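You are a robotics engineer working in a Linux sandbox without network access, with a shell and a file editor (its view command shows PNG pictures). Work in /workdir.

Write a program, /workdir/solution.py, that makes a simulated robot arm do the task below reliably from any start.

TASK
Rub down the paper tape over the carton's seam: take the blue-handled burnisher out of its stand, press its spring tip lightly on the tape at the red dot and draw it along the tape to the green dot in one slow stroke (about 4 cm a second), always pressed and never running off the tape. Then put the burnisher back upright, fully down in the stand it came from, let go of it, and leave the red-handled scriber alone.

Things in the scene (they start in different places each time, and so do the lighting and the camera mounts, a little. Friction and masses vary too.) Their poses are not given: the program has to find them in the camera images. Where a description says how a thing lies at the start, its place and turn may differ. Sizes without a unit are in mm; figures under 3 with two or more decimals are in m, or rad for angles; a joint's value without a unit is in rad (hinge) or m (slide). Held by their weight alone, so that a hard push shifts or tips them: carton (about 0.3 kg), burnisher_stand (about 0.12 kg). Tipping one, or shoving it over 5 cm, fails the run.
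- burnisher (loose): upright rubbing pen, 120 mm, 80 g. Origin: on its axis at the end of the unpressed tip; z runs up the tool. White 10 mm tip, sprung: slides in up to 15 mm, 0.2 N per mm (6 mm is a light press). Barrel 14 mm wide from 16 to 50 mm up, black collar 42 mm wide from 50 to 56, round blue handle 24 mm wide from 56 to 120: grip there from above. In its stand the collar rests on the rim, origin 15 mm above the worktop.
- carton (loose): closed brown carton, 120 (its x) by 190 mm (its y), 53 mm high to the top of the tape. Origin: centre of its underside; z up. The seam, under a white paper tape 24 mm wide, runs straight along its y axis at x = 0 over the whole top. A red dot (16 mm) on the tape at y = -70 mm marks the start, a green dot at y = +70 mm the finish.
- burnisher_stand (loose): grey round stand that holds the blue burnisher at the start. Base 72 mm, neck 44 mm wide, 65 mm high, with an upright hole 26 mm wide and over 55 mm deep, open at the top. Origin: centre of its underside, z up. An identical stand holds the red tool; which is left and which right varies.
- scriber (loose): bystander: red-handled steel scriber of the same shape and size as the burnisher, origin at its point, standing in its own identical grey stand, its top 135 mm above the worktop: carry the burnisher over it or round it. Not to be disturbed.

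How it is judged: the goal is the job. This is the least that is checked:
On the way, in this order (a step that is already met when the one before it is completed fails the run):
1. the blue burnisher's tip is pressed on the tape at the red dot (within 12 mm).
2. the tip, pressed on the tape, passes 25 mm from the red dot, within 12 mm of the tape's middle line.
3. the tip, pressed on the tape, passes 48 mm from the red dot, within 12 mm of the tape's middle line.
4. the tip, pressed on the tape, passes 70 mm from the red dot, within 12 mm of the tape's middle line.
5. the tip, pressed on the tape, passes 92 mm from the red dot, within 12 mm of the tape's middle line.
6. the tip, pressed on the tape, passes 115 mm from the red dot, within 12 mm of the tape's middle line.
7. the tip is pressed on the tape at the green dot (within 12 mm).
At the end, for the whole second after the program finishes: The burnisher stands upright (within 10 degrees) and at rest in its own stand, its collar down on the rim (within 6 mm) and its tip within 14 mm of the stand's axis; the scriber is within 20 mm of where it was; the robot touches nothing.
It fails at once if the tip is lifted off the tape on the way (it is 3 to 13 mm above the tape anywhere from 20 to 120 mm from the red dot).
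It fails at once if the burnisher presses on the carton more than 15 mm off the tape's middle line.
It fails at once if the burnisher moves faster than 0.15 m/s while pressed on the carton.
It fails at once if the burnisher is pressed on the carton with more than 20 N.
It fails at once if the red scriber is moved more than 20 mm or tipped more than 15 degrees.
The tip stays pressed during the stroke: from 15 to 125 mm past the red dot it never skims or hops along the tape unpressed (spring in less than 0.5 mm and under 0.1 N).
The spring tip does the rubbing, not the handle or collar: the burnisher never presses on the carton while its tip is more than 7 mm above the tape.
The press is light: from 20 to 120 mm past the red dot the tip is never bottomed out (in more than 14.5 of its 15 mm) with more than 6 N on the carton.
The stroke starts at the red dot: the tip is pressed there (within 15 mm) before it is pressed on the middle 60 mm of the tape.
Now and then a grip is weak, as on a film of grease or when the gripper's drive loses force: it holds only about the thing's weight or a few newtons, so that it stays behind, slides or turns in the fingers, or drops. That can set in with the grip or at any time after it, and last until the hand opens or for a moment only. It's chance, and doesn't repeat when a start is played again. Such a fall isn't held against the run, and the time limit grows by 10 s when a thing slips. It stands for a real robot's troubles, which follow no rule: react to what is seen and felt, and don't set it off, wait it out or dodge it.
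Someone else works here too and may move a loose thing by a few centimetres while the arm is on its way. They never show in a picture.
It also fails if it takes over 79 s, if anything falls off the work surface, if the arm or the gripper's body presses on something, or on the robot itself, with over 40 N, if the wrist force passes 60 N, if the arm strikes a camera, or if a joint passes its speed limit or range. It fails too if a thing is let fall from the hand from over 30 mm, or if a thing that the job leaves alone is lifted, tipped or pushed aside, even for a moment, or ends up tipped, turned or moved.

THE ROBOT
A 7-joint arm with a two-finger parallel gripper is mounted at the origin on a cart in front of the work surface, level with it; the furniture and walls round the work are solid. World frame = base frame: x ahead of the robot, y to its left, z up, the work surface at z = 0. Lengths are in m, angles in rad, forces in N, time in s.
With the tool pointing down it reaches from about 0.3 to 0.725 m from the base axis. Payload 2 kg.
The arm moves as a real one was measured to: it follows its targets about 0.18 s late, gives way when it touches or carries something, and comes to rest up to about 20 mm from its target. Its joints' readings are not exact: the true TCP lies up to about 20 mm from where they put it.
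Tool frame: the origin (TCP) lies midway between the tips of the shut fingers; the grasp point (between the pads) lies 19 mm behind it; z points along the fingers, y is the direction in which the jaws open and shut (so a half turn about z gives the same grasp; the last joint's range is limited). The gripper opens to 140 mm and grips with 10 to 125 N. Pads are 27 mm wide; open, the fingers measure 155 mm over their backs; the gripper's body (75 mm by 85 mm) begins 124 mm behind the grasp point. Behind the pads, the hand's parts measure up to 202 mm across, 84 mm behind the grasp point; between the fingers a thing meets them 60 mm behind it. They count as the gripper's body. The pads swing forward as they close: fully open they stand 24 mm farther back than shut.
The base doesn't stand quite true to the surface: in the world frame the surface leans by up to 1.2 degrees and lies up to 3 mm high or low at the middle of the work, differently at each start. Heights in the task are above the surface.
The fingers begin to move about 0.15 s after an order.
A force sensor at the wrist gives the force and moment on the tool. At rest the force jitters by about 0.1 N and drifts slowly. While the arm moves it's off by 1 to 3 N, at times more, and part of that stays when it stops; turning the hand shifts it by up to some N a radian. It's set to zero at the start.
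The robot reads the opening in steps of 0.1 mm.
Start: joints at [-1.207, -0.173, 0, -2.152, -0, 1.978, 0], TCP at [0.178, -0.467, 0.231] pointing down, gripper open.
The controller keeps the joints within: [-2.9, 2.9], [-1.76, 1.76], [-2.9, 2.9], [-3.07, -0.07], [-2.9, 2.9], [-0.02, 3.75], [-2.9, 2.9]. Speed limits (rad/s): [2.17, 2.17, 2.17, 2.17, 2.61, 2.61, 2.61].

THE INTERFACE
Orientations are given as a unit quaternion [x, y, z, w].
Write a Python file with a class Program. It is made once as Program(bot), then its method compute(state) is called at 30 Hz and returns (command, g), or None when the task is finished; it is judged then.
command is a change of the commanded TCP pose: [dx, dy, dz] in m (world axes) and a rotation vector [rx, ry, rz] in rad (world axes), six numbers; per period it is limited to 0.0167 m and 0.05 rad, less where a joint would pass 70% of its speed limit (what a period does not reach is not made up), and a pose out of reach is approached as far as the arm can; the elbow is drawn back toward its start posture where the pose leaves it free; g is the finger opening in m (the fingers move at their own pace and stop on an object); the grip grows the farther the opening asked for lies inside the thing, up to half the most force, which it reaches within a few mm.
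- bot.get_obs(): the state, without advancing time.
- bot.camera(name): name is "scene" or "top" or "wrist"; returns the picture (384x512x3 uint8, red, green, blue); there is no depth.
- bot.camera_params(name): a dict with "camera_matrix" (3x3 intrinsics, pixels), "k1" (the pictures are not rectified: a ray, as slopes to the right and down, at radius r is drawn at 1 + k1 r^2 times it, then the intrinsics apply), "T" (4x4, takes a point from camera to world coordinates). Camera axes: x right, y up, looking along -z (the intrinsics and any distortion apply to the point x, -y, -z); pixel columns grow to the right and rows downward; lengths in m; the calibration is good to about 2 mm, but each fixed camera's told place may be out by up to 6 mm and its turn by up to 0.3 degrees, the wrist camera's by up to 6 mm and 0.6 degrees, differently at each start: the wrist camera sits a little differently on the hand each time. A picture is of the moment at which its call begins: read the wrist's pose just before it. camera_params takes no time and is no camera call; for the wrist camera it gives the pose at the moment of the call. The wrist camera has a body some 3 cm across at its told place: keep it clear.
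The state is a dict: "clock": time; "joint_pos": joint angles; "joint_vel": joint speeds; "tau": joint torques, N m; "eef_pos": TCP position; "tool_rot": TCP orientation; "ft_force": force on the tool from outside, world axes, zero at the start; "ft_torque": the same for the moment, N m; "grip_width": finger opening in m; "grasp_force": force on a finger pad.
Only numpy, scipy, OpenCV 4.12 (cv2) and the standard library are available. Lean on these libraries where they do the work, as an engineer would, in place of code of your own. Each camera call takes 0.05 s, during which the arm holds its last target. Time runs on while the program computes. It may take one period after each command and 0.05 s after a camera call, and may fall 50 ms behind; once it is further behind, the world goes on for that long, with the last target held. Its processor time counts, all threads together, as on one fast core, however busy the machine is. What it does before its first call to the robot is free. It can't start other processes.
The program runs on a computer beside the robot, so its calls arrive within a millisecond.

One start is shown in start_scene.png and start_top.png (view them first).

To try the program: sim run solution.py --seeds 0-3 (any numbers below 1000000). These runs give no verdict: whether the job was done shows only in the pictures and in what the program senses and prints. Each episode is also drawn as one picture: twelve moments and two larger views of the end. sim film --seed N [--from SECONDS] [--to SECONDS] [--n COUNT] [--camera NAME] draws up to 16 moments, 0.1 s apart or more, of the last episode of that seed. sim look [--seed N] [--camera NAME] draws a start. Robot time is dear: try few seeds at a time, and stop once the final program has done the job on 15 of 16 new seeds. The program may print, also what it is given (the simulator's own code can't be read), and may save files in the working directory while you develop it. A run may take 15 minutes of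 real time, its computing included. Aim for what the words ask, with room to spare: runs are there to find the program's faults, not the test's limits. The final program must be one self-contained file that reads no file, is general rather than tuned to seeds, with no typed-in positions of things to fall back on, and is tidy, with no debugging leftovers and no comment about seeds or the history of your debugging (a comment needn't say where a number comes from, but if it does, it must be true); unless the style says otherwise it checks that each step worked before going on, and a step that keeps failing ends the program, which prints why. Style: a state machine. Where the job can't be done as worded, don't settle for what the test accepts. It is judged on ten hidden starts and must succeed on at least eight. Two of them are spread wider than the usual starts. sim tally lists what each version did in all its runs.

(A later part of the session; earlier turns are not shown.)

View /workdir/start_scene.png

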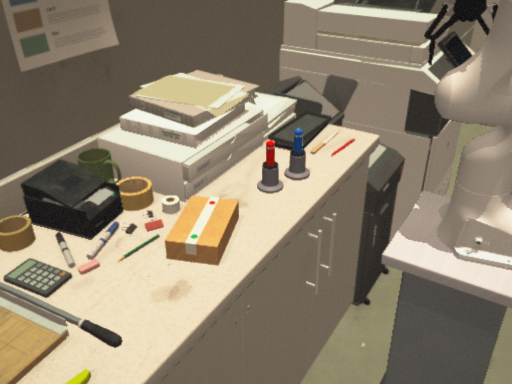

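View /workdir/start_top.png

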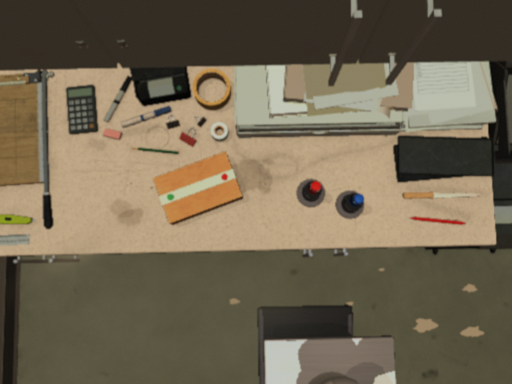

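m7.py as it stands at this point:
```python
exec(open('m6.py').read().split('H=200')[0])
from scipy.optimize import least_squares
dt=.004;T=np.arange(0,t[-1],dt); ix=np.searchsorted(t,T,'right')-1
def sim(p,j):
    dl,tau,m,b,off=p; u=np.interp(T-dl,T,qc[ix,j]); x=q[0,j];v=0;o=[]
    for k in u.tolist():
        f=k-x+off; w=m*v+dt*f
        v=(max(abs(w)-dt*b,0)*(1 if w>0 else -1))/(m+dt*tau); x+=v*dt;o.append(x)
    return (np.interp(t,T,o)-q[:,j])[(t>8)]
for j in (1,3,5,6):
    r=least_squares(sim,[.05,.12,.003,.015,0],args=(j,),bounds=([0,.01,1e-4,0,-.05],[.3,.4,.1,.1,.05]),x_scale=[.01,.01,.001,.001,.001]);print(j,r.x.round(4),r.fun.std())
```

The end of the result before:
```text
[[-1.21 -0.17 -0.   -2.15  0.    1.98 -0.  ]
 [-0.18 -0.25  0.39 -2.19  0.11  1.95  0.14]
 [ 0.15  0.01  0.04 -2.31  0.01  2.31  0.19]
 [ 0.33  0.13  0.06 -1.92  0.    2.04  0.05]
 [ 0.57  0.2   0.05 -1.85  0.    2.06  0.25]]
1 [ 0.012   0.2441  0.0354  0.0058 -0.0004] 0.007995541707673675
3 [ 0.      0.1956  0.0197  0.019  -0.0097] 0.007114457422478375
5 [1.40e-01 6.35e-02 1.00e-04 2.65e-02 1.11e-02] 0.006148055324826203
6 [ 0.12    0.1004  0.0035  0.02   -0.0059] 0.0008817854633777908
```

```bash
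cd /workdir; cat > m7.py <<'E'
exec(open('m6.py').read().split('H=200')[0])
from scipy.optimize import least_squares
qc=np.array([l[1] for l in log]);q=np.array([l[0]['eef_pos'] for l in log])
dt=.004;T=np.arange(0,t[-1],dt); ix=np.searchsorted(t,T,'right')-1
def sim(p,j):
    dl,tau,m,b,off=p; u=np.interp(T-dl,T,qc[ix,j]); x=q[0,j];v=0;o=[]
    for k in u.tolist():
        f=k-x+off; w=m*v+dt*f
        v=(max(abs(w)-dt*b,0)*(1 if w>0 else -1))/(m+dt*tau); x+=v*dt;o.append(x)
    return (np.interp(t,T,o)-q[:,j])[(t>3)]
for j in (0,1,2):
    r=least_squares(sim,[.05,.12,.003,.004,0],args=(j,),bounds=([0,.01,1e-4,0,-.05],[.3,.4,.1,.1,.05]),x_scale=[.01,.01,.001,.001,.001]);print(j,r.x.round(4),r.fun.std())
    # closed loop
    dl,tau,m,b,off=r.x
    for kp,ki,kd in ((0,2,0),(.5,2,0),(.5,3,.0),(1,3,0),(1,3,.1),(1,5,.1),(1.5,5,.15),(2,6,.2),(2,4,.25),(3,8,.3)):
        TT=np.arange(0,6,dt);ref=lambda s:.05*(lambda u:u*u*(3-2*u))(np.clip(s/1.,0,1))+.004*np.clip((s-3)/.2,0,1)
        x=v=I=0;U=[];X=[];u=0;e0=0
        for i,s in enumerate(TT):
            if i%8==0:
                e=ref(s-.18)-x;I+=ki*e*.032;u=ref(s)+kp*e+I+kd*(e-e0)/.032;e0=e
            U.append(u);f=U[max(0,i-int(dl/dt))]-x+off;w=m*v+dt*f
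            v=(max(abs(w)-dt*b,0)*np.sign(w))/(m+dt*tau);x+=v*dt;X.append(x-ref(s-.18))
        print('   ',kp,ki,kd,(np.array(X)[::62]*1e3).round(1).tolist())
E
python3 m7.py
```

```text
[[-1.21 -0.17 -0.   -2.15  0.    1.98 -0.  ]
 [-0.18 -0.25  0.39 -2.19  0.11  1.95  0.14]
 [ 0.15  0.01  0.04 -2.31  0.01  2.31  0.19]
 [ 0.33  0.13  0.06 -1.92  0.    2.04  0.05]
 [ 0.57  0.2   0.05 -1.85  0.    2.06  0.25]]
0 [ 0.072   0.189   0.0103  0.0021 -0.0039] 0.003237942386498256
    0 2 0 [-0.0, -1.6, -8.6, -9.3, -4.1, 3.5, 5.4, 5.4, 4.6, 2.4, 0.6, -0.1, -0.3, -1.2, -4.1, -2.6, -1.0, -0.1, 0.2, 0.2, 0.2, 0.2, 0.2, 0.2, 0.2]
    0.5 2 0 [-0.0, -1.6, -7.6, -6.2, -2.1, 2.4, 2.8, 2.8, 2.6, 1.7, 1.0, 0.7, 0.4, -0.5, -3.1, -1.3, -0.8, -0.6, -0.4, -0.2, -0.2, -0.1, -0.1, -0.0, -0.0]
    0.5 3 0.0 [-0.0, -1.6, -7.3, -5.0, -0.1, 3.9, 4.1, 3.0, 1.1, 0.4, 0.2, 0.1, 0.0, -0.9, -3.2, -0.8, -0.2, -0.2, -0.1, -0.0, -0.0, -0.0, -0.0, -0.0, -0.0]
    1 3 0 [-0.0, -1.6, -6.4, -3.1, -0.5, 2.4, 2.5, 2.2, 1.1, 0.8, 0.5, 0.3, 0.2, -0.7, -2.6, -0.1, -0.1, -0.1, -0.1, -0.1, -0.1, -0.1, -0.1, -0.1, -0.1]
    1 3 0.1 [-0.0, -1.5, -5.2, -3.9, -1.3, 1.9, 2.0, 2.0, 1.9, 1.2, 0.7, 0.4, 0.2, -0.7, -1.6, -0.9, -0.7, -0.4, -0.2, -0.1, -0.1, -0.0, -0.0, -0.0, -0.0]
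    1 5 0.1 [-0.0, -1.5, -4.8, -2.5, 0.5, 3.1, 3.1, 1.6, 0.5, 0.0, -0.0, -0.0, -0.0, -0.9, -1.4, -0.5, -0.1, -0.0, 0.0, 0.0, 0.0, 0.0, 0.0, 0.0, 0.0]
    1.5 5 0.15 [-0.0, -1.4, -3.5, -2.5, -0.0, 2.3, 2.3, 1.5, 0.8, 0.3, 0.1, 0.1, 0.0, -0.9, -0.6, -0.0, -0.0, -0.0, -0.0, -0.0, -0.0, -0.0, -0.0, -0.0, -0.0]
    2 6 0.2 [-0.0, -1.4, -2.3, -2.3, -0.5, 2.4, 1.8, 1.0, 0.5, 0.3, 0.1, 0.0, 0.0, -0.9, 0.3, -0.2, -0.2, -0.2, -0.2, -0.2, -0.2, -0.1, -0.0, -0.0, -0.0]
    2 4 0.25 [-0.0, -1.4, -2.2, -2.6, -2.3, 1.0, 1.5, 1.3, 1.1, 0.8, 0.5, 0.3, 0.2, -0.7, 0.4, -0.3, -0.0, -0.0, -0.0, -0.0, -0.0, -0.0, -0.0, -0.0, -0.0]
    3 8 0.3 [-0.0, -1.3, -0.5, -0.8, -3.9, -4.7, 6.2, 29.6, 21.7, -79.6, -195.7, 33.1, 806.0, 1000.6, -1735.1, -6379.6, -2186.8, 21689.2, 39106.2, -29769.5, -194076.5, -156232.8, 538500.4, 1374310.5, -171030.0]
1 [0.032  0.1401 0.0141 0.0037 0.0008] 0.00114861108058483
    0 2 0 [0.0, -0.6, -3.7, -1.8, 0.7, 1.8, 1.8, 1.8, 1.8, 1.8, 1.8, 1.8, 1.6, 0.5, -2.6, -2.6, -2.6, -2.6, -1.9, -0.7, -0.2, -0.1, -0.1, -0.0, -0.0]
    0.5 2 0 [0.0, -0.6, -3.0, -0.6, 0.2, 0.7, 0.7, 0.7, 0.7, 0.7, 0.7, 0.7, 0.7, -0.2, -2.5, -0.9, -0.8, -0.6, -0.4, -0.3, -0.2, -0.1, -0.1, -0.1, -0.0]
    0.5 3 0.0 [0.0, -0.6, -2.9, 0.0, 0.7, 0.8, 0.8, 0.8, 0.8, 0.8, 0.8, 0.8, 0.8, -0.1, -3.1, -1.7, -0.6, -0.5, -0.3, -0.1, -0.1, -0.0, -0.0, -0.0, -0.0]
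    1 3 0 [0.0, -0.6, -2.2, 0.4, -0.1, 0.8, 0.8, 0.8, 0.8, 0.8, 0.8, 0.8, 0.8, -0.1, -2.7, -0.9, -0.9, -0.7, -0.4, -0.3, -0.2, -0.1, -0.1, -0.0, -0.0]
    1 3 0.1 [0.0, -0.5, -1.6, -0.4, 0.1, 0.7, 0.7, 0.7, 0.7, 0.7, 0.7, 0.7, 0.7, -0.2, -1.7, -1.3, -0.9, -0.5, -0.3, -0.2, -0.1, -0.1, -0.1, -0.0, -0.0]
    1 5 0.1 [0.0, -0.5, -1.4, 0.1, 0.5, 0.9, 0.9, 0.9, 0.9, 0.9, 0.9, 0.5, 0.2, -0.8, -2.6, -1.3, -0.5, -0.2, -0.1, -0.0, -0.0, -0.0, -0.0, -0.0, -0.0]
    1.5 5 0.15 [0.0, -0.5, -0.9, -0.1, 0.3, 0.7, 0.7, 0.7, 0.7, 0.7, 0.7, 0.7, 0.4, -0.5, -1.7, -1.3, -0.7, -0.4, -0.2, -0.1, -0.0, -0.0, -0.0, -0.0, -0.0]
    2 6 0.2 [0.0, -0.5, -0.5, 0.0, 0.3, 0.6, 0.6, 0.6, 0.6, 0.6, 0.6, 0.5, 0.3, -0.7, -1.0, -1.0, -0.7, -0.4, -0.2, -0.1, -0.0, -0.0, -0.0, -0.0, -0.0]
    2 4 0.25 [0.0, -0.5, -0.7, -0.3, 0.0, 0.5, 0.5, 0.5, 0.5, 0.5, 0.5, 0.5, 0.5, -0.4, -0.5, -0.5, -0.5, -0.5, -0.5, -0.4, -0.3, -0.2, -0.1, -0.1, -0.0]
    3 8 0.3 [0.0, -0.5, -0.4, -0.0, 0.2, 0.5, 0.5, 0.5, 0.5, 0.5, 0.5, 0.3, 0.1, -0.8, -0.5, -0.5, -0.5, -0.5, -0.3, -0.1, -0.1, -0.0, -0.0, -0.0, -0.0]
2 [ 0.2064  0.048   0.0009  0.0007 -0.0037] 0.002049373147943541
    0 2 0 [-0.0, -3.7, -8.0, -6.0, -0.4, 5.6, 5.7, 3.0, 0.8, -0.1, -0.2, -0.2, -0.2, -1.1, -1.3, -0.1, 0.3, 0.3, 0.3, 0.3, 0.3, 0.3, 0.3, 0.3, 0.3]
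    0.5 2 0 [-0.0, -3.7, -6.3, -3.3, -0.2, 3.4, 2.3, 1.0, 1.0, 0.6, 0.4, 0.3, 0.2, -0.8, -1.1, 0.9, 0.7, 0.3, 0.3, 0.2, 0.1, 0.1, 0.0, 0.0, 0.0]
    0.5 3 0.0 [-0.0, -3.7, -5.6, -1.8, 1.3, 4.2, 2.2, 0.2, 0.2, 0.2, 0.2, 0.2, 0.2, -0.8, -1.2, 1.3, 0.7, 0.1, 0.1, 0.1, 0.1, 0.0, 0.0, 0.0, 0.0]
    1 3 0 [-0.0, -3.7, -3.9, -1.3, 0.1, 3.5, 0.1, -0.2, 1.5, -0.1, -0.3, -0.1, -0.1, -0.9, 0.5, 2.1, -1.4, 0.8, 0.7, -0.4, -0.4, -0.2, -0.1, -0.1, -0.1]
    1 3 0.1 [-0.0, -3.3, -4.0, -1.1, -2.4, 7.7, -7.1, 9.2, -0.1, -29.6, 105.0, -252.7, 523.5, -990.4, 1622.0, -2127.0, 2027.5, 220.9, -9594.4, 36366.7, -94139.0, 223916.0, -520563.0, 1141203.0, -2275521.9]
    1 5 0.1 [-0.0, -3.3, -2.8, -0.6, 0.4, 5.9, -4.9, 8.1, -8.1, -1.8, 34.0, -103.3, 247.7, -560.5, 1102.0, -1829.8, 2836.4, -4013.3, 3203.1, 5261.7, -27701.1, 88339.8, -258595.8, 675446.3, -1508060.8]
    1.5 5 0.15 [-0.0, -3.1, -2.1, 1.4, -12.5, 49.0, -139.4, 389.0, -981.5, 2152.3, -4312.4, 8162.7, -11085.9, 4452.6, 6998.3, 61014.7, -395631.1, 2755514.5, -16292559.7, 73609642.5, -265359087.3, 964860545.7, -3465674053.3, 11485003077.4, -34556808563.9]
    2 6 0.2 [-0.0, -2.9, -1.5, 7.3, -58.0, 284.4, -1188.9, 4731.0, -17396.3, 58808.1, -192546.1, 616155.6, -1761865.5, 4758533.7, -13713543.3, 41995731.5, -108288580.3, 402690120.4, -2227502387.2, 11535359008.6, -50163351017.7, 248639307156.6, -1230249627280.1, 5406730779934.8, -21435163954334.9]
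    2 4 0.25 [-0.0, -2.7, -4.0, 24.8, -169.2, 822.6, -3526.6, 13999.6, -48409.5, 147259.5, -424641.7, 1178216.0, -2391560.1, 10112730.0, -95655989.1, 714878789.8, -4185471241.2, 25569557366.0, -144267750745.8, 695769205374.7, -2968704189265.9, 12404755037619.9, -45207072471699.2, 115534029452207.7, -88417968217269.0]
    3 8 0.3 [-0.0, -2.4, -2.5, 42.9, -426.2, 3062.9, -19791.2, 121906.8, -699201.9, 3766343.2, -19757336.4, 99988019.4, -457014949.6, 1981150639.8, -8315125989.0, 30174214818.6, -54606766360.2, -134598715417.7, 2277600576571.3, -21176732764429.3, 168921748180532.6, -987033882808936.0, 5156585947479622.0, -2.80949374975205e+16, 1.464814174721453e+17]
```

```bash
cd /workdir; cat > m8.py <<'E'
import pickle,glob,cv2,numpy as np
log,pics=pickle.load(open(sorted(glob.glob('d/p2*'))[-1],'rb'))
P={(p[0],p[1]):p[-1][...,::-1] for p in pics}
z=lambda im,x,y,w,k:cv2.resize(im[y:y+w,x:x+w],None,fx=k,fy=k,interpolation=cv2.INTER_CUBIC)
r1=np.hstack([z(P['low','wrist'],180,120,160,4),z(P['s2','wrist'],180,140,160,4),z(P['s2','wrist'],0,10,128,5)])
r2=np.hstack([z(P['car2','scene'],180,120,128,5),z(P['lift','scene'],220,90,128,5),z(P['off','wrist'],190,40,128,5)])
D=[pickle.load(open(f,'rb'))['wrist'][1][190:290,:,::-1] for f in sorted(glob.glob('d/start*'))]
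r3=np.vstack([np.hstack([np.hstack([d[:,70:170],d[:,370:470]]) for d in D[i:i+4]]) for i in (0,4)])
r3=cv2.resize(r3,(1920,480))
cv2.imwrite('pics/a.png',np.vstack([r1,r2,r3]))
E
python3 m8.py
```

View /workdir/pics/a.png

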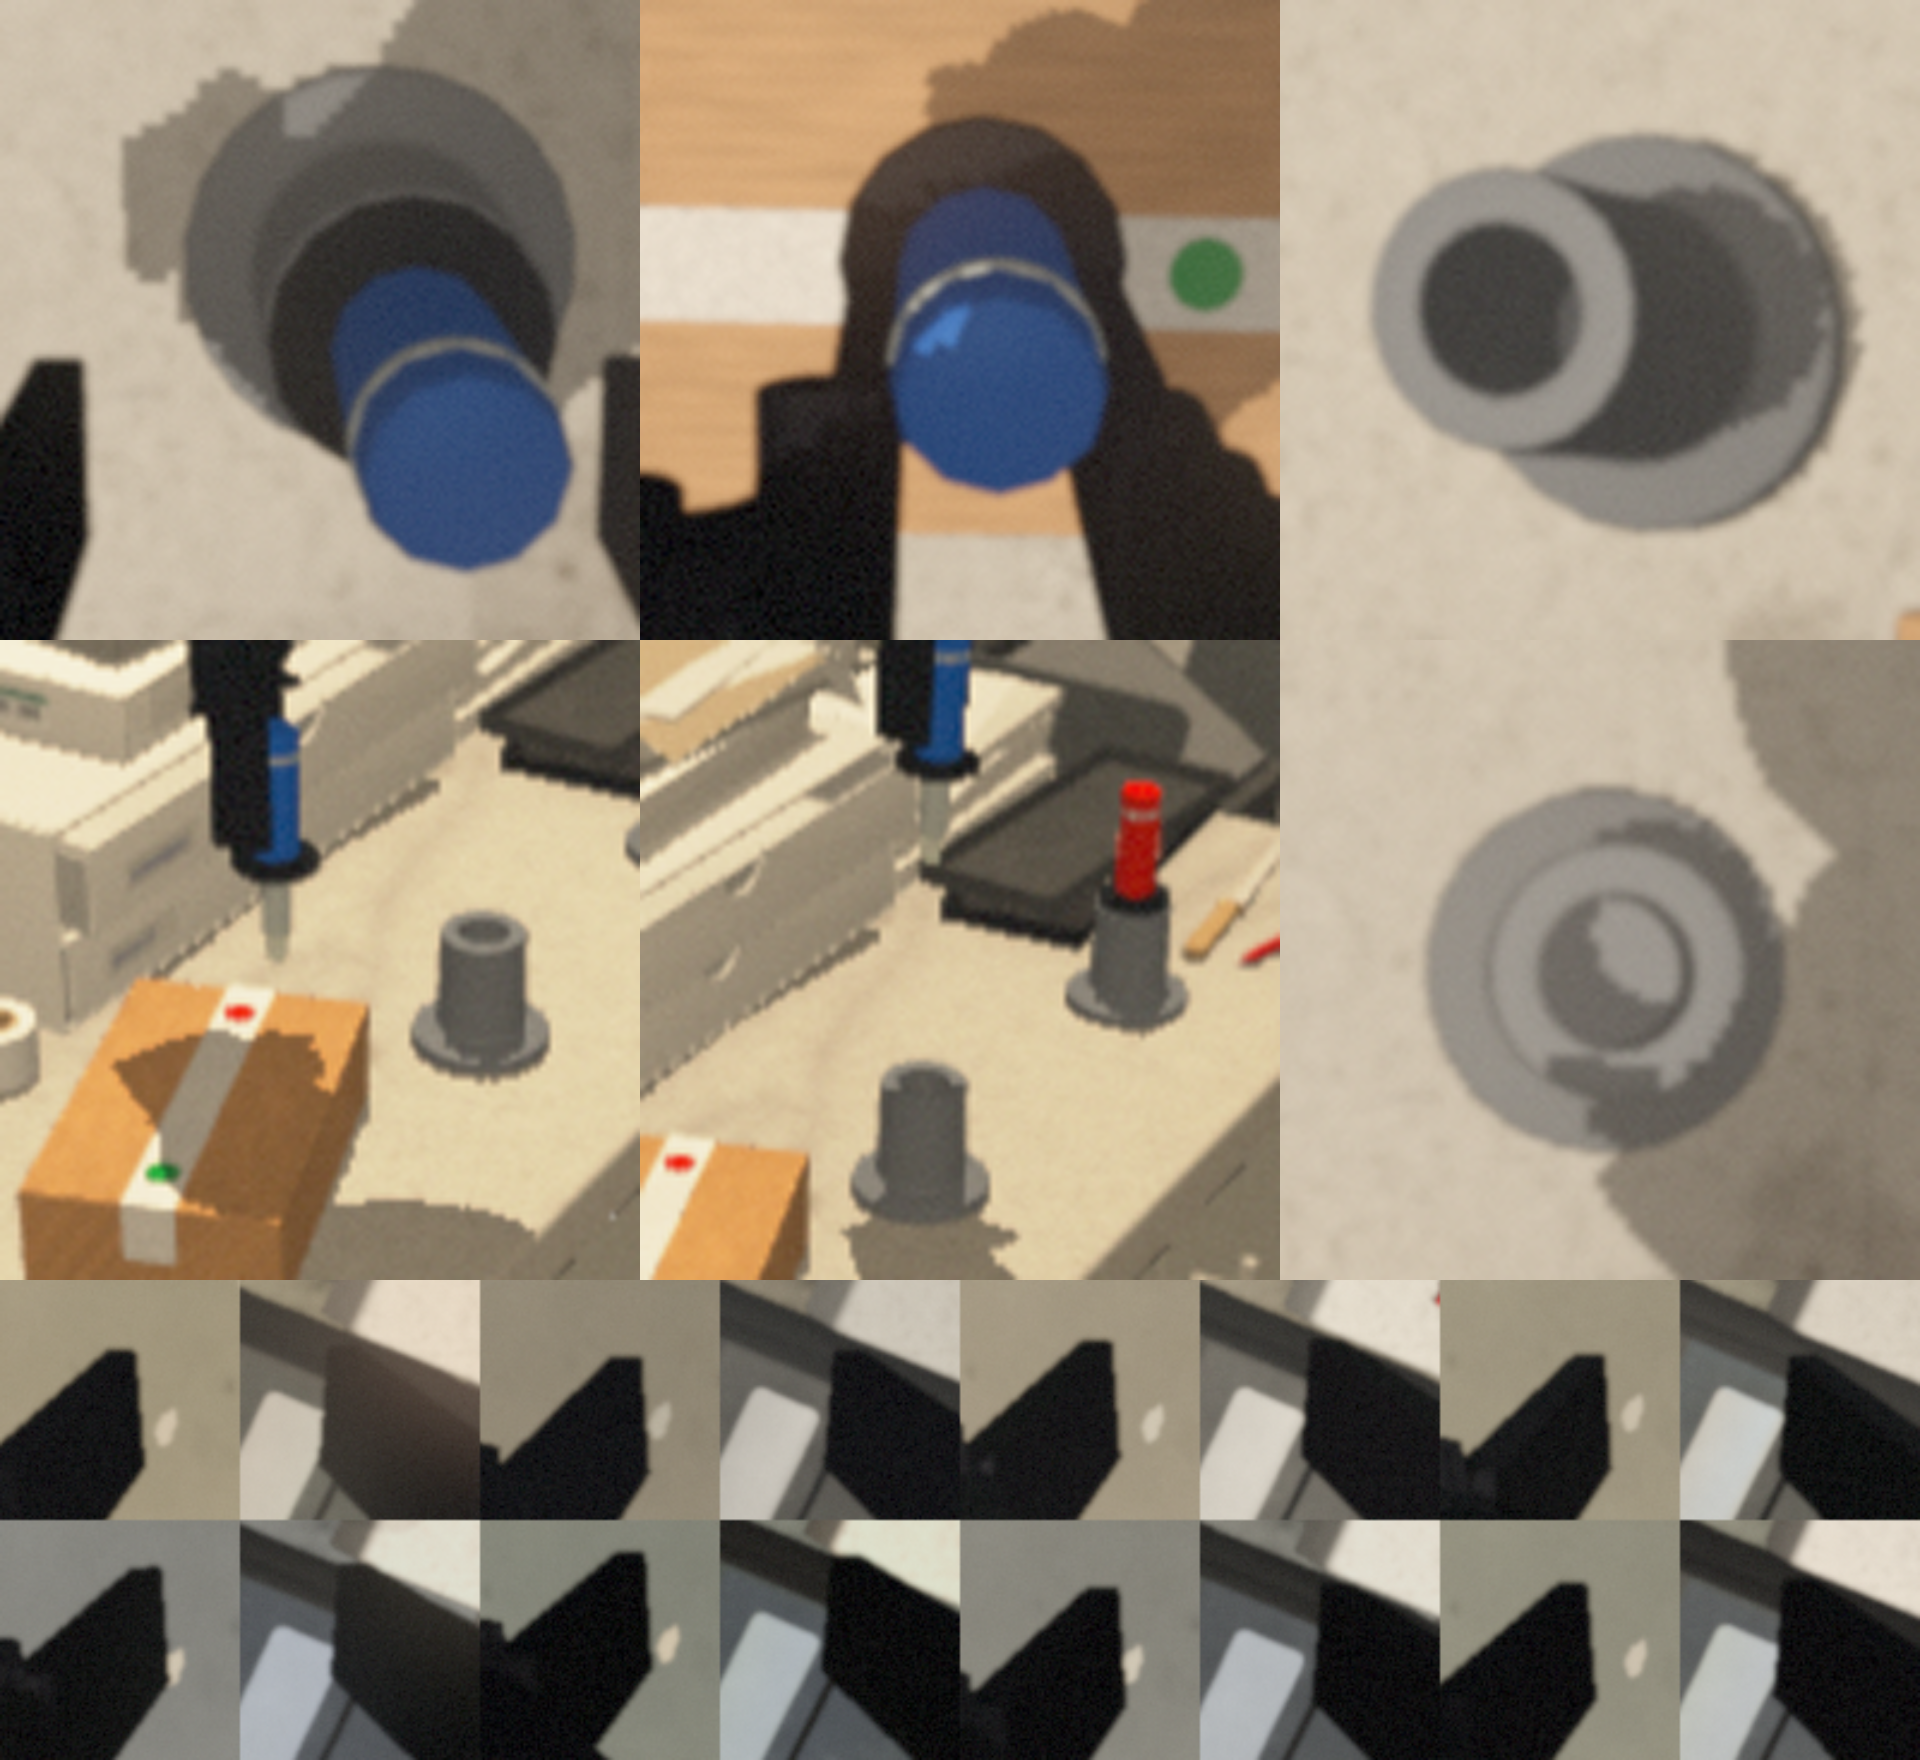

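```bash
cd /workdir; cat > solution.py <<'E'
"""Rub down the tape on a carton with the blue burnisher, then put it back in its stand.

The top camera gives rough places.  Everything exact is measured by the wrist camera, by
fitting outlines of the known shapes to edges in the picture.  The held burnisher and its
target are seen in the same picture, so errors of the joint readings cancel.  The hand leans
back toward the robot: that shows the tip to the camera and keeps the wrist away from the wall
cabinet.  Units are m, s, N and rad.
"""
from collections import Counter, deque, namedtuple
from enum import Enum, auto

import cv2
import numpy as np
from scipy.spatial.transform import Rotation as Rot

UP = np.array([0.0, 0.0, 1.0])
DEG = np.pi / 180

# Sizes of the things.
TOOL_LENGTH = 0.120
SEATED_TIP = 0.015          # height of the tip while the tool rests in its stand
RIM = 0.065
TAPE_TOP = 0.053
DOT_Y = 0.070

# How the job is done.
LEAN = 18 * DEG
MAX_YAW = 40 * DEG
GRASP_POINT = np.array([0.0, 0.0, -0.019])      # in the hand frame
GRIP_HEIGHT = 0.090         # up the tool from its tip
OPEN, SHUT = 0.060, 0.0
HOVER = 0.020               # tip above the rim or the tape
PRESS = 0.007
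STROKE_SPEED = 0.04
MAX_TRIES = 4


# ---------------------------------------------------------------------------- geometry

class Pose:
    """A rigid transform: rotation matrix R, position p."""

    def __init__(self, p=(0, 0, 0), R=np.eye(3)):
        self.p, self.R = np.array(p, float), np.array(R, float)

    def __call__(self, points):
        return np.asarray(points) @ self.R.T + self.p

    def __mul__(self, other):
        return Pose(self(other.p), self.R @ other.R)

    def inv(self):
        return Pose(-self.p @ self.R, self.R.T)

    def moved(self, shift):
        return Pose(self.p + shift, self.R)

    @property
    def axis(self):
        return self.R[:, 2]


def turn(rotvec):
    return Rot.from_rotvec(rotvec).as_matrix()


def turn_between(R_from, R_to):
    return Rot.from_matrix(R_to @ R_from.T).as_rotvec()


def angle_between(a, b):
    return np.arctan2(np.linalg.norm(np.cross(a, b)), a @ b)


def limited(v, limit):
    return v * min(1.0, limit / max(np.linalg.norm(v), 1e-12))


def hand_rotation(yaw, lean):
    """Fingers down, jaws across the yaw direction, wrist leaning back against it."""
    return Rot.from_euler("ZYX", [yaw, -lean, np.pi]).as_matrix()


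# ---------------------------------------------------------------------------- shapes

# A convex part and the picture channel in which it stands out from what is around it.
Part = namedtuple("Part", "vertices channel")

CHANNELS = {"dark": (-1 / 3, -1 / 3, -1 / 3), "light": (1 / 3, 1 / 3, 1 / 3), "cool": (-1, 0, 1),
            "warm": (1, 0, -1), "red": (1, -1, 0), "green": (-1, 1, 0)}


def cylinder(width, *heights, y=0.0):
    a = np.linspace(0, 2 * np.pi, 36, endpoint=False)
    return np.vstack([np.c_[width / 2 * np.cos(a), y + width / 2 * np.sin(a), np.full(len(a), z)]
                      for z in heights])


def box(xs, ys, zs):
    return np.array([(x, y, z) for x in xs for y in ys for z in zs])


FACETED = 0.985             # mean width of the many-sided "round" parts over their full width

# Parts are listed from front to back, as seen from above.
TOOL = [Part(cylinder(0.024 * FACETED, 0.056, TOOL_LENGTH), "cool"),
        Part(cylinder(0.042 * FACETED, 0.050, 0.056), "dark"),
        Part(cylinder(0.014 * FACETED, 0.016, 0.050), "dark")]
STAND = [Part(cylinder(0.026, RIM), "dark"),
         Part(cylinder(0.044, RIM), "light"),
         Part(cylinder(0.044, 0.008, RIM), "dark"),
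         Part(cylinder(0.072, 0.0, 0.008), "dark")]
CARTON = [Part(cylinder(0.016, TAPE_TOP, y=-DOT_Y), "red"),
          Part(cylinder(0.016, TAPE_TOP, y=DOT_Y), "green"),
          Part(box((-0.012, 0.012), (-0.095, 0.095), (TAPE_TOP,)), "cool"),
          Part(box((-0.060, 0.060), (-0.095, 0.095), (0.0, TAPE_TOP)), "warm")]
SEATED_TOOL = [Part(p.vertices + SEATED_TIP * UP, p.channel) for p in TOOL[:2]] + STAND[2:]
PADS = [Part(box((-0.0135, 0.0135), (s * OPEN / 2, s * (OPEN / 2 + 0.0065)), (-0.045, -0.003)),
             "dark") for s in (-1, 1)]


# ---------------------------------------------------------------------------- vision

Outline = namedtuple("Outline", "points normals colours part")
Fit = namedtuple("Fit", "pose support")     # support: per part, the share of outline found


class Picture:
    """One picture, scaled so that the worktop is white, with its camera model."""

    MIN_EDGE = 0.02         # least slope of a channel, per pixel, that counts as an edge

    def __init__(self, params, image, shift=np.zeros(3)):
        self.K = np.array(params["camera_matrix"], float)
        self.k1 = params["k1"]
        T = np.array(params["T"])
        self.camera = Pose(T[:3, 3] + shift, T[:3, :3] * [1, -1, -1])
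        sample = image[::8, ::8].reshape(-1, 3)
        level = sample.sum(axis=1)
        white = np.median(sample[level >= np.percentile(level, 60)], axis=0)
        self.rgb = cv2.transform(image.astype(np.float32), np.diag(1 / np.maximum(white, 1)))

    def project(self, points):
        q = (points - self.camera.p) @ self.camera.R
        xy = q[..., :2] / np.maximum(q[..., 2:], 0.01)
        r2 = np.minimum((xy * xy).sum(axis=-1, keepdims=True), 1.5)
        return xy * (1 + self.k1 * r2) * np.diag(self.K)[:2] + self.K[:2, 2]

    def at_height(self, pixel, z):
        xy = cv2.undistortPoints(np.reshape(pixel, (1, 1, 2)).astype(float), self.K,
                                 np.array([self.k1, 0, 0, 0])).ravel()
        ray = self.camera.R @ np.r_[xy, 1.0]
        return self.camera.p + ray * (z - self.camera.p[2]) / ray[2]

    def spots(self, channel, z, widths):
        """Places, at height z, of strongly red, green or blue patches of a width in range."""
        own = self.rgb[..., channel]
        rest = np.maximum(self.rgb[..., channel - 1], self.rgb[..., channel - 2])
        mask = own - rest > (0.45, 0.25, 0.35)[channel] * (own + 0.15)
        _, _, stats, centres = cv2.connectedComponentsWithStats(mask.astype(np.uint8))
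        found = []
        for (_, _, w, h, area), centre in zip(stats[1:], centres[1:]):
            if area >= 8 and area > 0.4 * w * h:
                place = self.at_height(centre, z)
                scale = (place - self.camera.p) @ self.camera.axis / self.K[0, 0]
                if widths[0] < min(w, h) * scale and max(w, h) * scale < widths[1]:
                    found.append((area, place))
        return [place for _, place in sorted(found, key=lambda f: -f[0])]

    def outline(self, parts, pose, hidden_by=(), spacing=4.0):
        """Points of the visible outline (body frame), with outward normals in the picture."""
        covered = np.zeros(self.rgb.shape[:2], np.uint8)

        def cover(corners):
            polygon = np.round(corners).astype(np.int32)
            cv2.fillConvexPoly(covered, polygon, 1)
            cv2.polylines(covered, [polygon], True, 1, 5)

        for vertices in hidden_by:
            cover(cv2.convexHull(self.project(vertices).astype(np.float32))[:, 0])
        pieces = []
        for i, part in enumerate(parts):
            pixels = self.project(pose(part.vertices))
            ring = cv2.convexHull(pixels.astype(np.float32), returnPoints=False).ravel()
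            ring = np.r_[ring, ring[0]]
            sides = np.diff(pixels[ring], axis=0)
            lengths = np.linalg.norm(sides, axis=1) + 1e-9
            ends = np.cumsum(lengths)
            along = np.arange(spacing / 2, min(ends[-1], 3000), spacing)
            k = np.searchsorted(ends, along)
            back = ((ends[k] - along) / lengths[k])[:, None]
            points = back * part.vertices[ring[k]] + (1 - back) * part.vertices[ring[k + 1]]
            normals = sides[k][:, ::-1] * [1, -1] / lengths[k, None]
            u, v = np.round(self.project(pose(points))).astype(int).T
            seen = (u > 3) & (v > 3) & (u < covered.shape[1] - 4) & (v < covered.shape[0] - 4)
            seen[seen] = covered[v[seen], u[seen]] == 0
            n = seen.sum()
            pieces.append((points[seen], normals[seen], np.tile(CHANNELS[part.channel], (n, 1)),
                           np.full(n, i)))
            cover(pixels[ring])
        return Outline(*map(np.concatenate, zip(*pieces)))

    def sample(self, pixels, outline):
        """Each outline point's channel at pixels of shape (any, points, 2)."""
        rgb = cv2.remap(self.rgb, pixels.astype(np.float32), None, cv2.INTER_LINEAR,
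                        borderMode=cv2.BORDER_REPLICATE)
        return np.einsum("kni,ni->kn", rgb, outline.colours.astype(np.float32))

    def search(self, parts, guess, changes, hidden_by=()):
        """The best of the poses guess * change, by contrast along the outline."""
        line = self.outline(parts, guess, hidden_by, spacing=8.0)
        if len(line.points) == 0:
            return guess
        turns, shifts = changes
        pixels = self.project(guess(line.points @ turns.transpose(0, 2, 1) + shifts[:, None]))
        contrast = (self.sample(pixels - 3 * line.normals, line)
                    - self.sample(pixels + 3 * line.normals, line))
        best = np.argmax(np.clip(contrast, -0.1, 0.2).sum(axis=1))
        return guess * Pose(shifts[best], turns[best])

    def edges(self, pixels, line, reach):
        """Distance along each normal to the strongest edge of the right sense, and if found."""
        steps = np.arange(-reach - 1.5, reach + 1.6, 0.5)
        profile = self.sample(pixels + steps[:, None, None] * line.normals, line)
        slope = (profile[:-4] - profile[4:]) / 2
        k, n = np.argmax(slope[1:-1], axis=0) + 1, np.arange(len(pixels))
        before, peak, after = slope[k - 1, n], slope[k, n], slope[k + 1, n]
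        found = (peak > self.MIN_EDGE) & (peak >= before) & (peak >= after)
        fine = (after - before) / np.maximum(4 * peak - 2 * before - 2 * after, 1e-6)
        return steps[k + 2] + 0.5 * np.clip(fine, -1, 1), found

    def fit(self, parts, guess, sigma, hidden_by=(), reaches=(8, 5, 3, 2)):
        """Refine a pose on the edges.  sigma: how far it may shift and turn, in its own axes."""
        x = np.zeros(6)

        def posed(x):
            return guess * Pose(x[:3] * sigma[:3], turn(x[3:] * sigma[3:]))

        for reach in reaches:
            line = self.outline(parts, posed(x), hidden_by)
            if len(line.points) < 12:
                return Fit(guess, np.zeros(len(parts)))
            pixels = self.project(posed(x)(line.points))
            gaps, found = self.edges(pixels, line, reach)
            J = np.stack([((self.project(posed(x + 1e-3 * e)(line.points)) - pixels)
                           * line.normals).sum(axis=1) * 1e3 for e in np.eye(6)], axis=1)
            step = np.zeros(6)
            for scale in reach * np.array([1.0, 0.5, 0.25, 0.25]):
                weight = found / (1 + ((gaps - J @ step) / scale) ** 2) ** 2
                step = np.linalg.solve(J.T * weight @ J + np.eye(6), J.T * weight @ gaps - x)
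            x = x + step
        agrees = found & (np.abs(gaps - J @ step) < 1.0)
        count = np.bincount(line.part, minlength=len(parts))
        return Fit(posed(x), np.bincount(line.part, agrees, len(parts)) / np.maximum(count, 5))


def spread(x=0.0, y=0.0, z=0.0, tilt=0.0, yaw=0.0):
    return np.array([x, y, z, tilt, tilt, yaw])


def shift_grid(reach, step):
    span = np.arange(-reach, reach + step / 2, step)
    return np.eye(3)[None].repeat(len(span) ** 2, axis=0), box(span, span, (0.0,))


def placed(parts, pose):
    return [pose(part.vertices) for part in parts]


def carton_from_dots(picture, z):
    """The carton whose red and green dots show in the picture, or None."""
    size = (0.008, 0.026)
    pairs = [(abs(np.linalg.norm(green - red) - 2 * DOT_Y), red, green)
             for red in picture.spots(0, z + TAPE_TOP, size)
             for green in picture.spots(1, z + TAPE_TOP, size)]
    error, red, green = min(pairs, key=lambda pair: pair[0], default=(np.inf, None, None))
    if error > 0.012:
        return None
    dx, dy, _ = green - red
    return Pose((red + green) / 2 - TAPE_TOP * UP, turn(np.arctan2(-dx, dy) * UP))


# ---------------------------------------------------------------------------- arm

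class Arm:
    """Smooth motion toward a goal pose, with feedback against the arm's friction and sag."""

    LAG, KP, KI = 0.21, 0.6, 3.0
    ACCELERATION, TURN_RATE, TURN_ACCELERATION = 0.6, 0.9, 2.0

    def __init__(self, state):
        self.read(state)
        self.goal = self.reference = self.commanded = self.pose
        self.speed = 0.1
        self.opening = OPEN
        self.point = GRASP_POINT            # the point of the hand frame that is steered
        self.velocity, self.spin = np.zeros(3), np.zeros(3)
        self.trim, self.turn_trim = np.zeros(3), np.zeros(3)
        self.history = deque([(self.clock, self.pose)], maxlen=20)

    def read(self, state):
        self.clock = state["clock"]
        self.pose = Pose(state["eef_pos"], Rot.from_quat(state["tool_rot"]).as_matrix())
        self.force = np.array(state["ft_force"])
        self.width = state["grip_width"]

    def aim(self, place, R, speed):
        """Send the steered point to a place, with the hand turned to R."""
        self.goal, self.speed = Pose(place - R @ self.point, R), speed

    @property
    def place(self):
        return self.pose(self.point)

    @property
    def error(self):
        return self.goal(self.point) - self.place

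    def arrived(self, tolerance):
        return (np.linalg.norm(self.error) < tolerance
                and np.linalg.norm(turn_between(self.pose.R, self.goal.R)) < 2 * DEG + 5 * tolerance)

    @staticmethod
    def _steer(velocity, gap, speed, acceleration, dt):
        distance = np.linalg.norm(gap)
        wanted = limited(gap / max(0.1, dt), min(speed, np.sqrt(1.2 * acceleration * distance)))
        return velocity + limited(wanted - velocity, acceleration * dt)

    def command(self):
        dt = np.clip(self.clock - self.history[-1][0], 1 / 30, 0.1)
        place, R = self.reference(self.point), self.reference.R
        self.velocity = self._steer(self.velocity, self.goal(self.point) - place, self.speed,
                                    self.ACCELERATION, dt)
        self.spin = self._steer(self.spin, turn_between(R, self.goal.R), self.TURN_RATE,
                                self.TURN_ACCELERATION, dt)
        R = turn(limited(self.spin * dt, 0.045)) @ R
        self.reference = Pose(place + limited(self.velocity * dt, 0.014) - R @ self.point, R)
        self.history.append((self.clock, self.reference))

        times = [t for t, _ in self.history]
        due = [np.interp(self.clock - self.LAG, times, column)
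               for column in np.array([pose(self.point) for _, pose in self.history]).T]
        error = due - self.place
        calm = 1 / (1 + (np.linalg.norm(self.velocity) / 0.08) ** 2)
        self.trim = limited(self.trim + self.KI * calm * dt * limited(error, 0.006), 0.03)
        if np.linalg.norm(self.spin) < 0.02:
            askew = turn_between(self.pose.R, R)
            self.turn_trim = limited(self.turn_trim + dt * (askew - limited(askew, 1.8 * DEG)), 0.2)

        move = limited(self.reference.p + self.trim + self.KP * error - self.commanded.p, 0.0166)
        twist = limited(turn_between(self.commanded.R, turn(self.turn_trim) @ R), 0.0499)
        self.commanded = Pose(self.commanded.p + move, turn(twist) @ self.commanded.R)
        return np.r_[move, twist], self.opening
E
cat > rec.py <<'E'
import pickle,time
class Bot:
    def __init__(s,b): s.b=b; s.pics=[]; s.tag=''
    def get_obs(s): return s.b.get_obs()
    def camera_params(s,n): return s.b.camera_params(n)
    def camera(s,n):
        st=s.b.get_obs(); p=s.b.camera_params(n); im=s.b.camera(n); s.pics.append((s.tag,n,st,p,im)); return im
E
cat > viz.py <<'E'
from solution import *
import pickle,glob,time
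np.set_printoptions(precision=2,suppress=True,linewidth=200)
def hand(st): return Pose(st['eef_pos'],Rot.from_quat(st['tool_rot']).as_matrix())
def draw(im,pic,items,k=2):
    im=cv2.resize(im[...,::-1],None,fx=k,fy=k,interpolation=cv2.INTER_CUBIC)
    for parts,pose in items:
        l=pic.outline(parts,pose)
        for u in pic.project(pose(l.points)): cv2.circle(im,tuple(((u+.5)*k-.5).round().astype(int).tolist()),1,(0,255,255),-1)
    return im
def mont(ims,n,f='pics/a.png'):
    ims=list(ims)
    while len(ims)%n: ims.append(ims[0]*0)
    cv2.imwrite(f,np.vstack([np.hstack(ims[i:i+n]) for i in range(0,len(ims),n)]))
E
cat > t1.py <<'E'
from viz import *
for f in sorted(glob.glob('d/start*')):
    d=pickle.load(open(f,'rb')); p=Picture(*d['top']); c=carton_from_dots(p,0)
    print(c.p,p.spots(2,.125,(.012,.06)),p.spots(0,.125,(.019,.06)))
log,pics=pickle.load(open(sorted(glob.glob('d/p2*'))[-1],'rb'))
ims=[];held=None;c=None
for tag,cam,st,par,im in pics:
    if cam!='wrist' or tag in('open',): continue
    t=time.time();p=Picture(par,im);H=hand(st);it=[]
    if tag in('shut','hi','mid','al','low'):
        g=p.search(SEATED_TOOL,Pose([.48,.11,0]),shift_grid(.05,.003))
        f=p.fit(SEATED_TOOL,g,spread(.01,.01,.03,.02));it.append((SEATED_TOOL,f.pose));print(tag,f.pose.p*1e3,f.support)
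        seat=f.pose
        f=p.fit(TOOL[:2],f.pose.moved(UP*.015),spread(.01,.01,.03,.02));print('   tool',f.pose.p*1e3,f.support)
    else:
        if held is None: held=H.inv()*seat.moved(UP*.015)
        f=p.fit(TOOL[:2],H*held,spread(.01,.01,.01,.02));held=H.inv()*f.pose;it.append((TOOL,f.pose));print(tag,'held',held.p*1e3,held.axis,f.support)
        hid=placed(TOOL,f.pose)
        c=carton_from_dots(p,0) or c
        if c: f=p.fit(CARTON,c,spread(.02,.02,.02,.03,.1),hid);c=f.pose;it.append((CARTON,c));print('   carton',c([0,-.07,.053])*1e3,c([0,.07,.053])*1e3,np.degrees(c.axis[:2]),f.support)
        g=p.search(STAND,Pose([.48,.11,0]),shift_grid(.05,.003),hid)
        f=p.fit(STAND,g,spread(.01,.01,.03,.02),hid);it.append((STAND,f.pose));print('   stand',f.pose.p*1e3,f.support)
    print('      t',round(time.time()-t,3));ims.append(draw(im,p,it))
mont([ims[i] for i in (1,4,6,8,9,13)],2)
E
OMP_NUM_THREADS=1 python3 t1.py
```

View /workdir/pics/a.png

```text
[ 0.52  0.29 -0.  ] [array([0.47, 0.12, 0.12])] [array([ 0.48, -0.13,  0.12]), array([0.64, 0.33, 0.12])]
[ 0.49  0.24 -0.  ] [array([ 0.52, -0.16,  0.12]), array([ 0.51, -0.14,  0.12])] [array([0.55, 0.06, 0.12]), array([0.65, 0.33, 0.12])]
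[ 0.49  0.28 -0.  ] [array([0.52, 0.1 , 0.12])] [array([ 0.47, -0.13,  0.12]), array([0.64, 0.32, 0.12])]
[ 0.54  0.22 -0.  ] [array([ 0.53, -0.  ,  0.12])] [array([ 0.46, -0.17,  0.12]), array([0.65, 0.33, 0.12])]
[ 0.47  0.25 -0.  ] [array([ 0.46, -0.02,  0.12])] [array([0.55, 0.03, 0.12]), array([0.64, 0.33, 0.12])]
[ 0.51  0.25 -0.  ] [array([ 0.5 , -0.08,  0.12])] [array([0.64, 0.32, 0.12]), array([ 0.42, -0.17,  0.12])]
[ 0.49  0.18 -0.  ] [array([ 0.56, -0.04,  0.12])] [array([ 0.52, -0.13,  0.12])]
[ 0.46  0.17 -0.  ] [array([ 0.56, -0.14,  0.12]), array([ 0.55, -0.12,  0.12])] [array([ 0.47, -0.01,  0.12]), array([0.64, 0.33, 0.12])]
shut [492.05  94.69   6.44] [0.47 0.92 0.5  0.87]
   tool [493.82  94.38  16.67] [0.66 0.88]
      t 0.034
hi [492.26  95.09   6.37] [0.55 0.96 0.92 0.92]
   tool [494.97  95.19  12.21] [0.89 0.87]
      t 0.031
mid [491.75  97.46   4.31] [0.63 0.77 0.53 1.  ]
   tool [493.76  97.63  16.22] [0.73 0.9 ]
      t 0.036
al [491.15  96.88   4.01] [0.72 0.69 0.43 1.  ]
   tool [492.62  97.7   18.66] [0.91 0.9 ]
      t 0.033
low [489.59  99.34   3.73] [0.57 0.59 0.29 0.96]
   tool [490.8  100.01  18.71] [0.75 0.9 ]
      t 0.04
grip held [-8.03 -3.55 72.98] [-0.03 -0.02 -1.  ] [0.02 0.13]
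   stand [489.33  94.15   3.84] [0.   0.   0.75 0.94]
      t 0.037
lift held [-6.01  4.   67.46] [-0.04 -0.   -1.  ] [0.73 0.82]
   carton [567.4  204.6   52.72] [520.02 336.32  50.39] [-0.59  0.8 ] [0.73 0.55 0.68 0.85]
   stand [493.53  88.57   4.35] [0.57 0.52 0.7  1.  ]
      t 0.047
off held [-5.72  3.72 66.73] [-0.05  0.   -1.  ] [0.77 0.85]
   carton [565.57 205.44  51.12] [518.06 337.1   48.49] [-0.69  0.89] [0.85 0.   0.47 1.  ]
   stand [492.4   89.37   4.59] [0.62 0.42 0.   1.  ]
      t 0.05
car held [-5.62  3.73 65.76] [-0.05  0.   -1.  ] [0.85 0.87]
   carton [568.65 206.56  54.3 ] [521.21 338.28  53.49] [-1.2  -0.08] [0.78 0.58 0.77 0.95]
   stand [495.15  93.15   9.03] [0.91 0.38 0.87 1.  ]
      t 0.047
car2 held [-6.1   3.78 65.56] [-0.05  0.   -1.  ] [0.77 0.82]
   carton [566.56 208.32  55.06] [519.04 340.    54.14] [-0.75  0.13] [0.4  0.43 0.67 0.78]
   stand [493.79  94.62   7.84] [0.85 0.37 0.68 1.  ]
      t 0.049
s1 held [-6.18  3.69 66.42] [-0.04  0.   -1.  ] [0.79 0.85]
   carton [567.08 208.75  55.04] [519.38 340.37  55.69] [-0.47 -0.45] [0.73 0.36 0.66 0.68]
   stand [493.97  95.09   8.45] [0.96 0.38 0.73 0.96]
      t 0.043
s2 held [-6.12  3.72 66.58] [-0.04  0.   -1.  ] [0.83 0.85]
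   carton [566.94 209.44  57.22] [519.31 341.08  56.25] [-0.71  0.16] [0.6  0.6  0.62 0.77]
   stand [494.   95.8   9. ] [1.   0.39 0.65 0.93]
      t 0.043
s3 held [-6.2   3.78 66.47] [-0.04  0.   -1.  ] [0.77 0.85]
   carton [566.72 210.17  58.12] [519.03 341.79  56.2 ] [-1.12  0.43] [0.6  0.   0.53 0.75]
   stand [494.2   95.55   7.35] [1.   0.89 0.55 0.86]
      t 0.046
s4 held [-6.04  3.75 66.59] [-0.04  0.   -1.  ] [0.79 0.85]
   carton [566.85 210.48  58.25] [519.31 342.14  55.72] [-1.07  0.72] [0.36 0.   0.57 0.82]
   stand [493.37  97.95  13.59] [0.   0.   0.6  0.76]
      t 0.042
```

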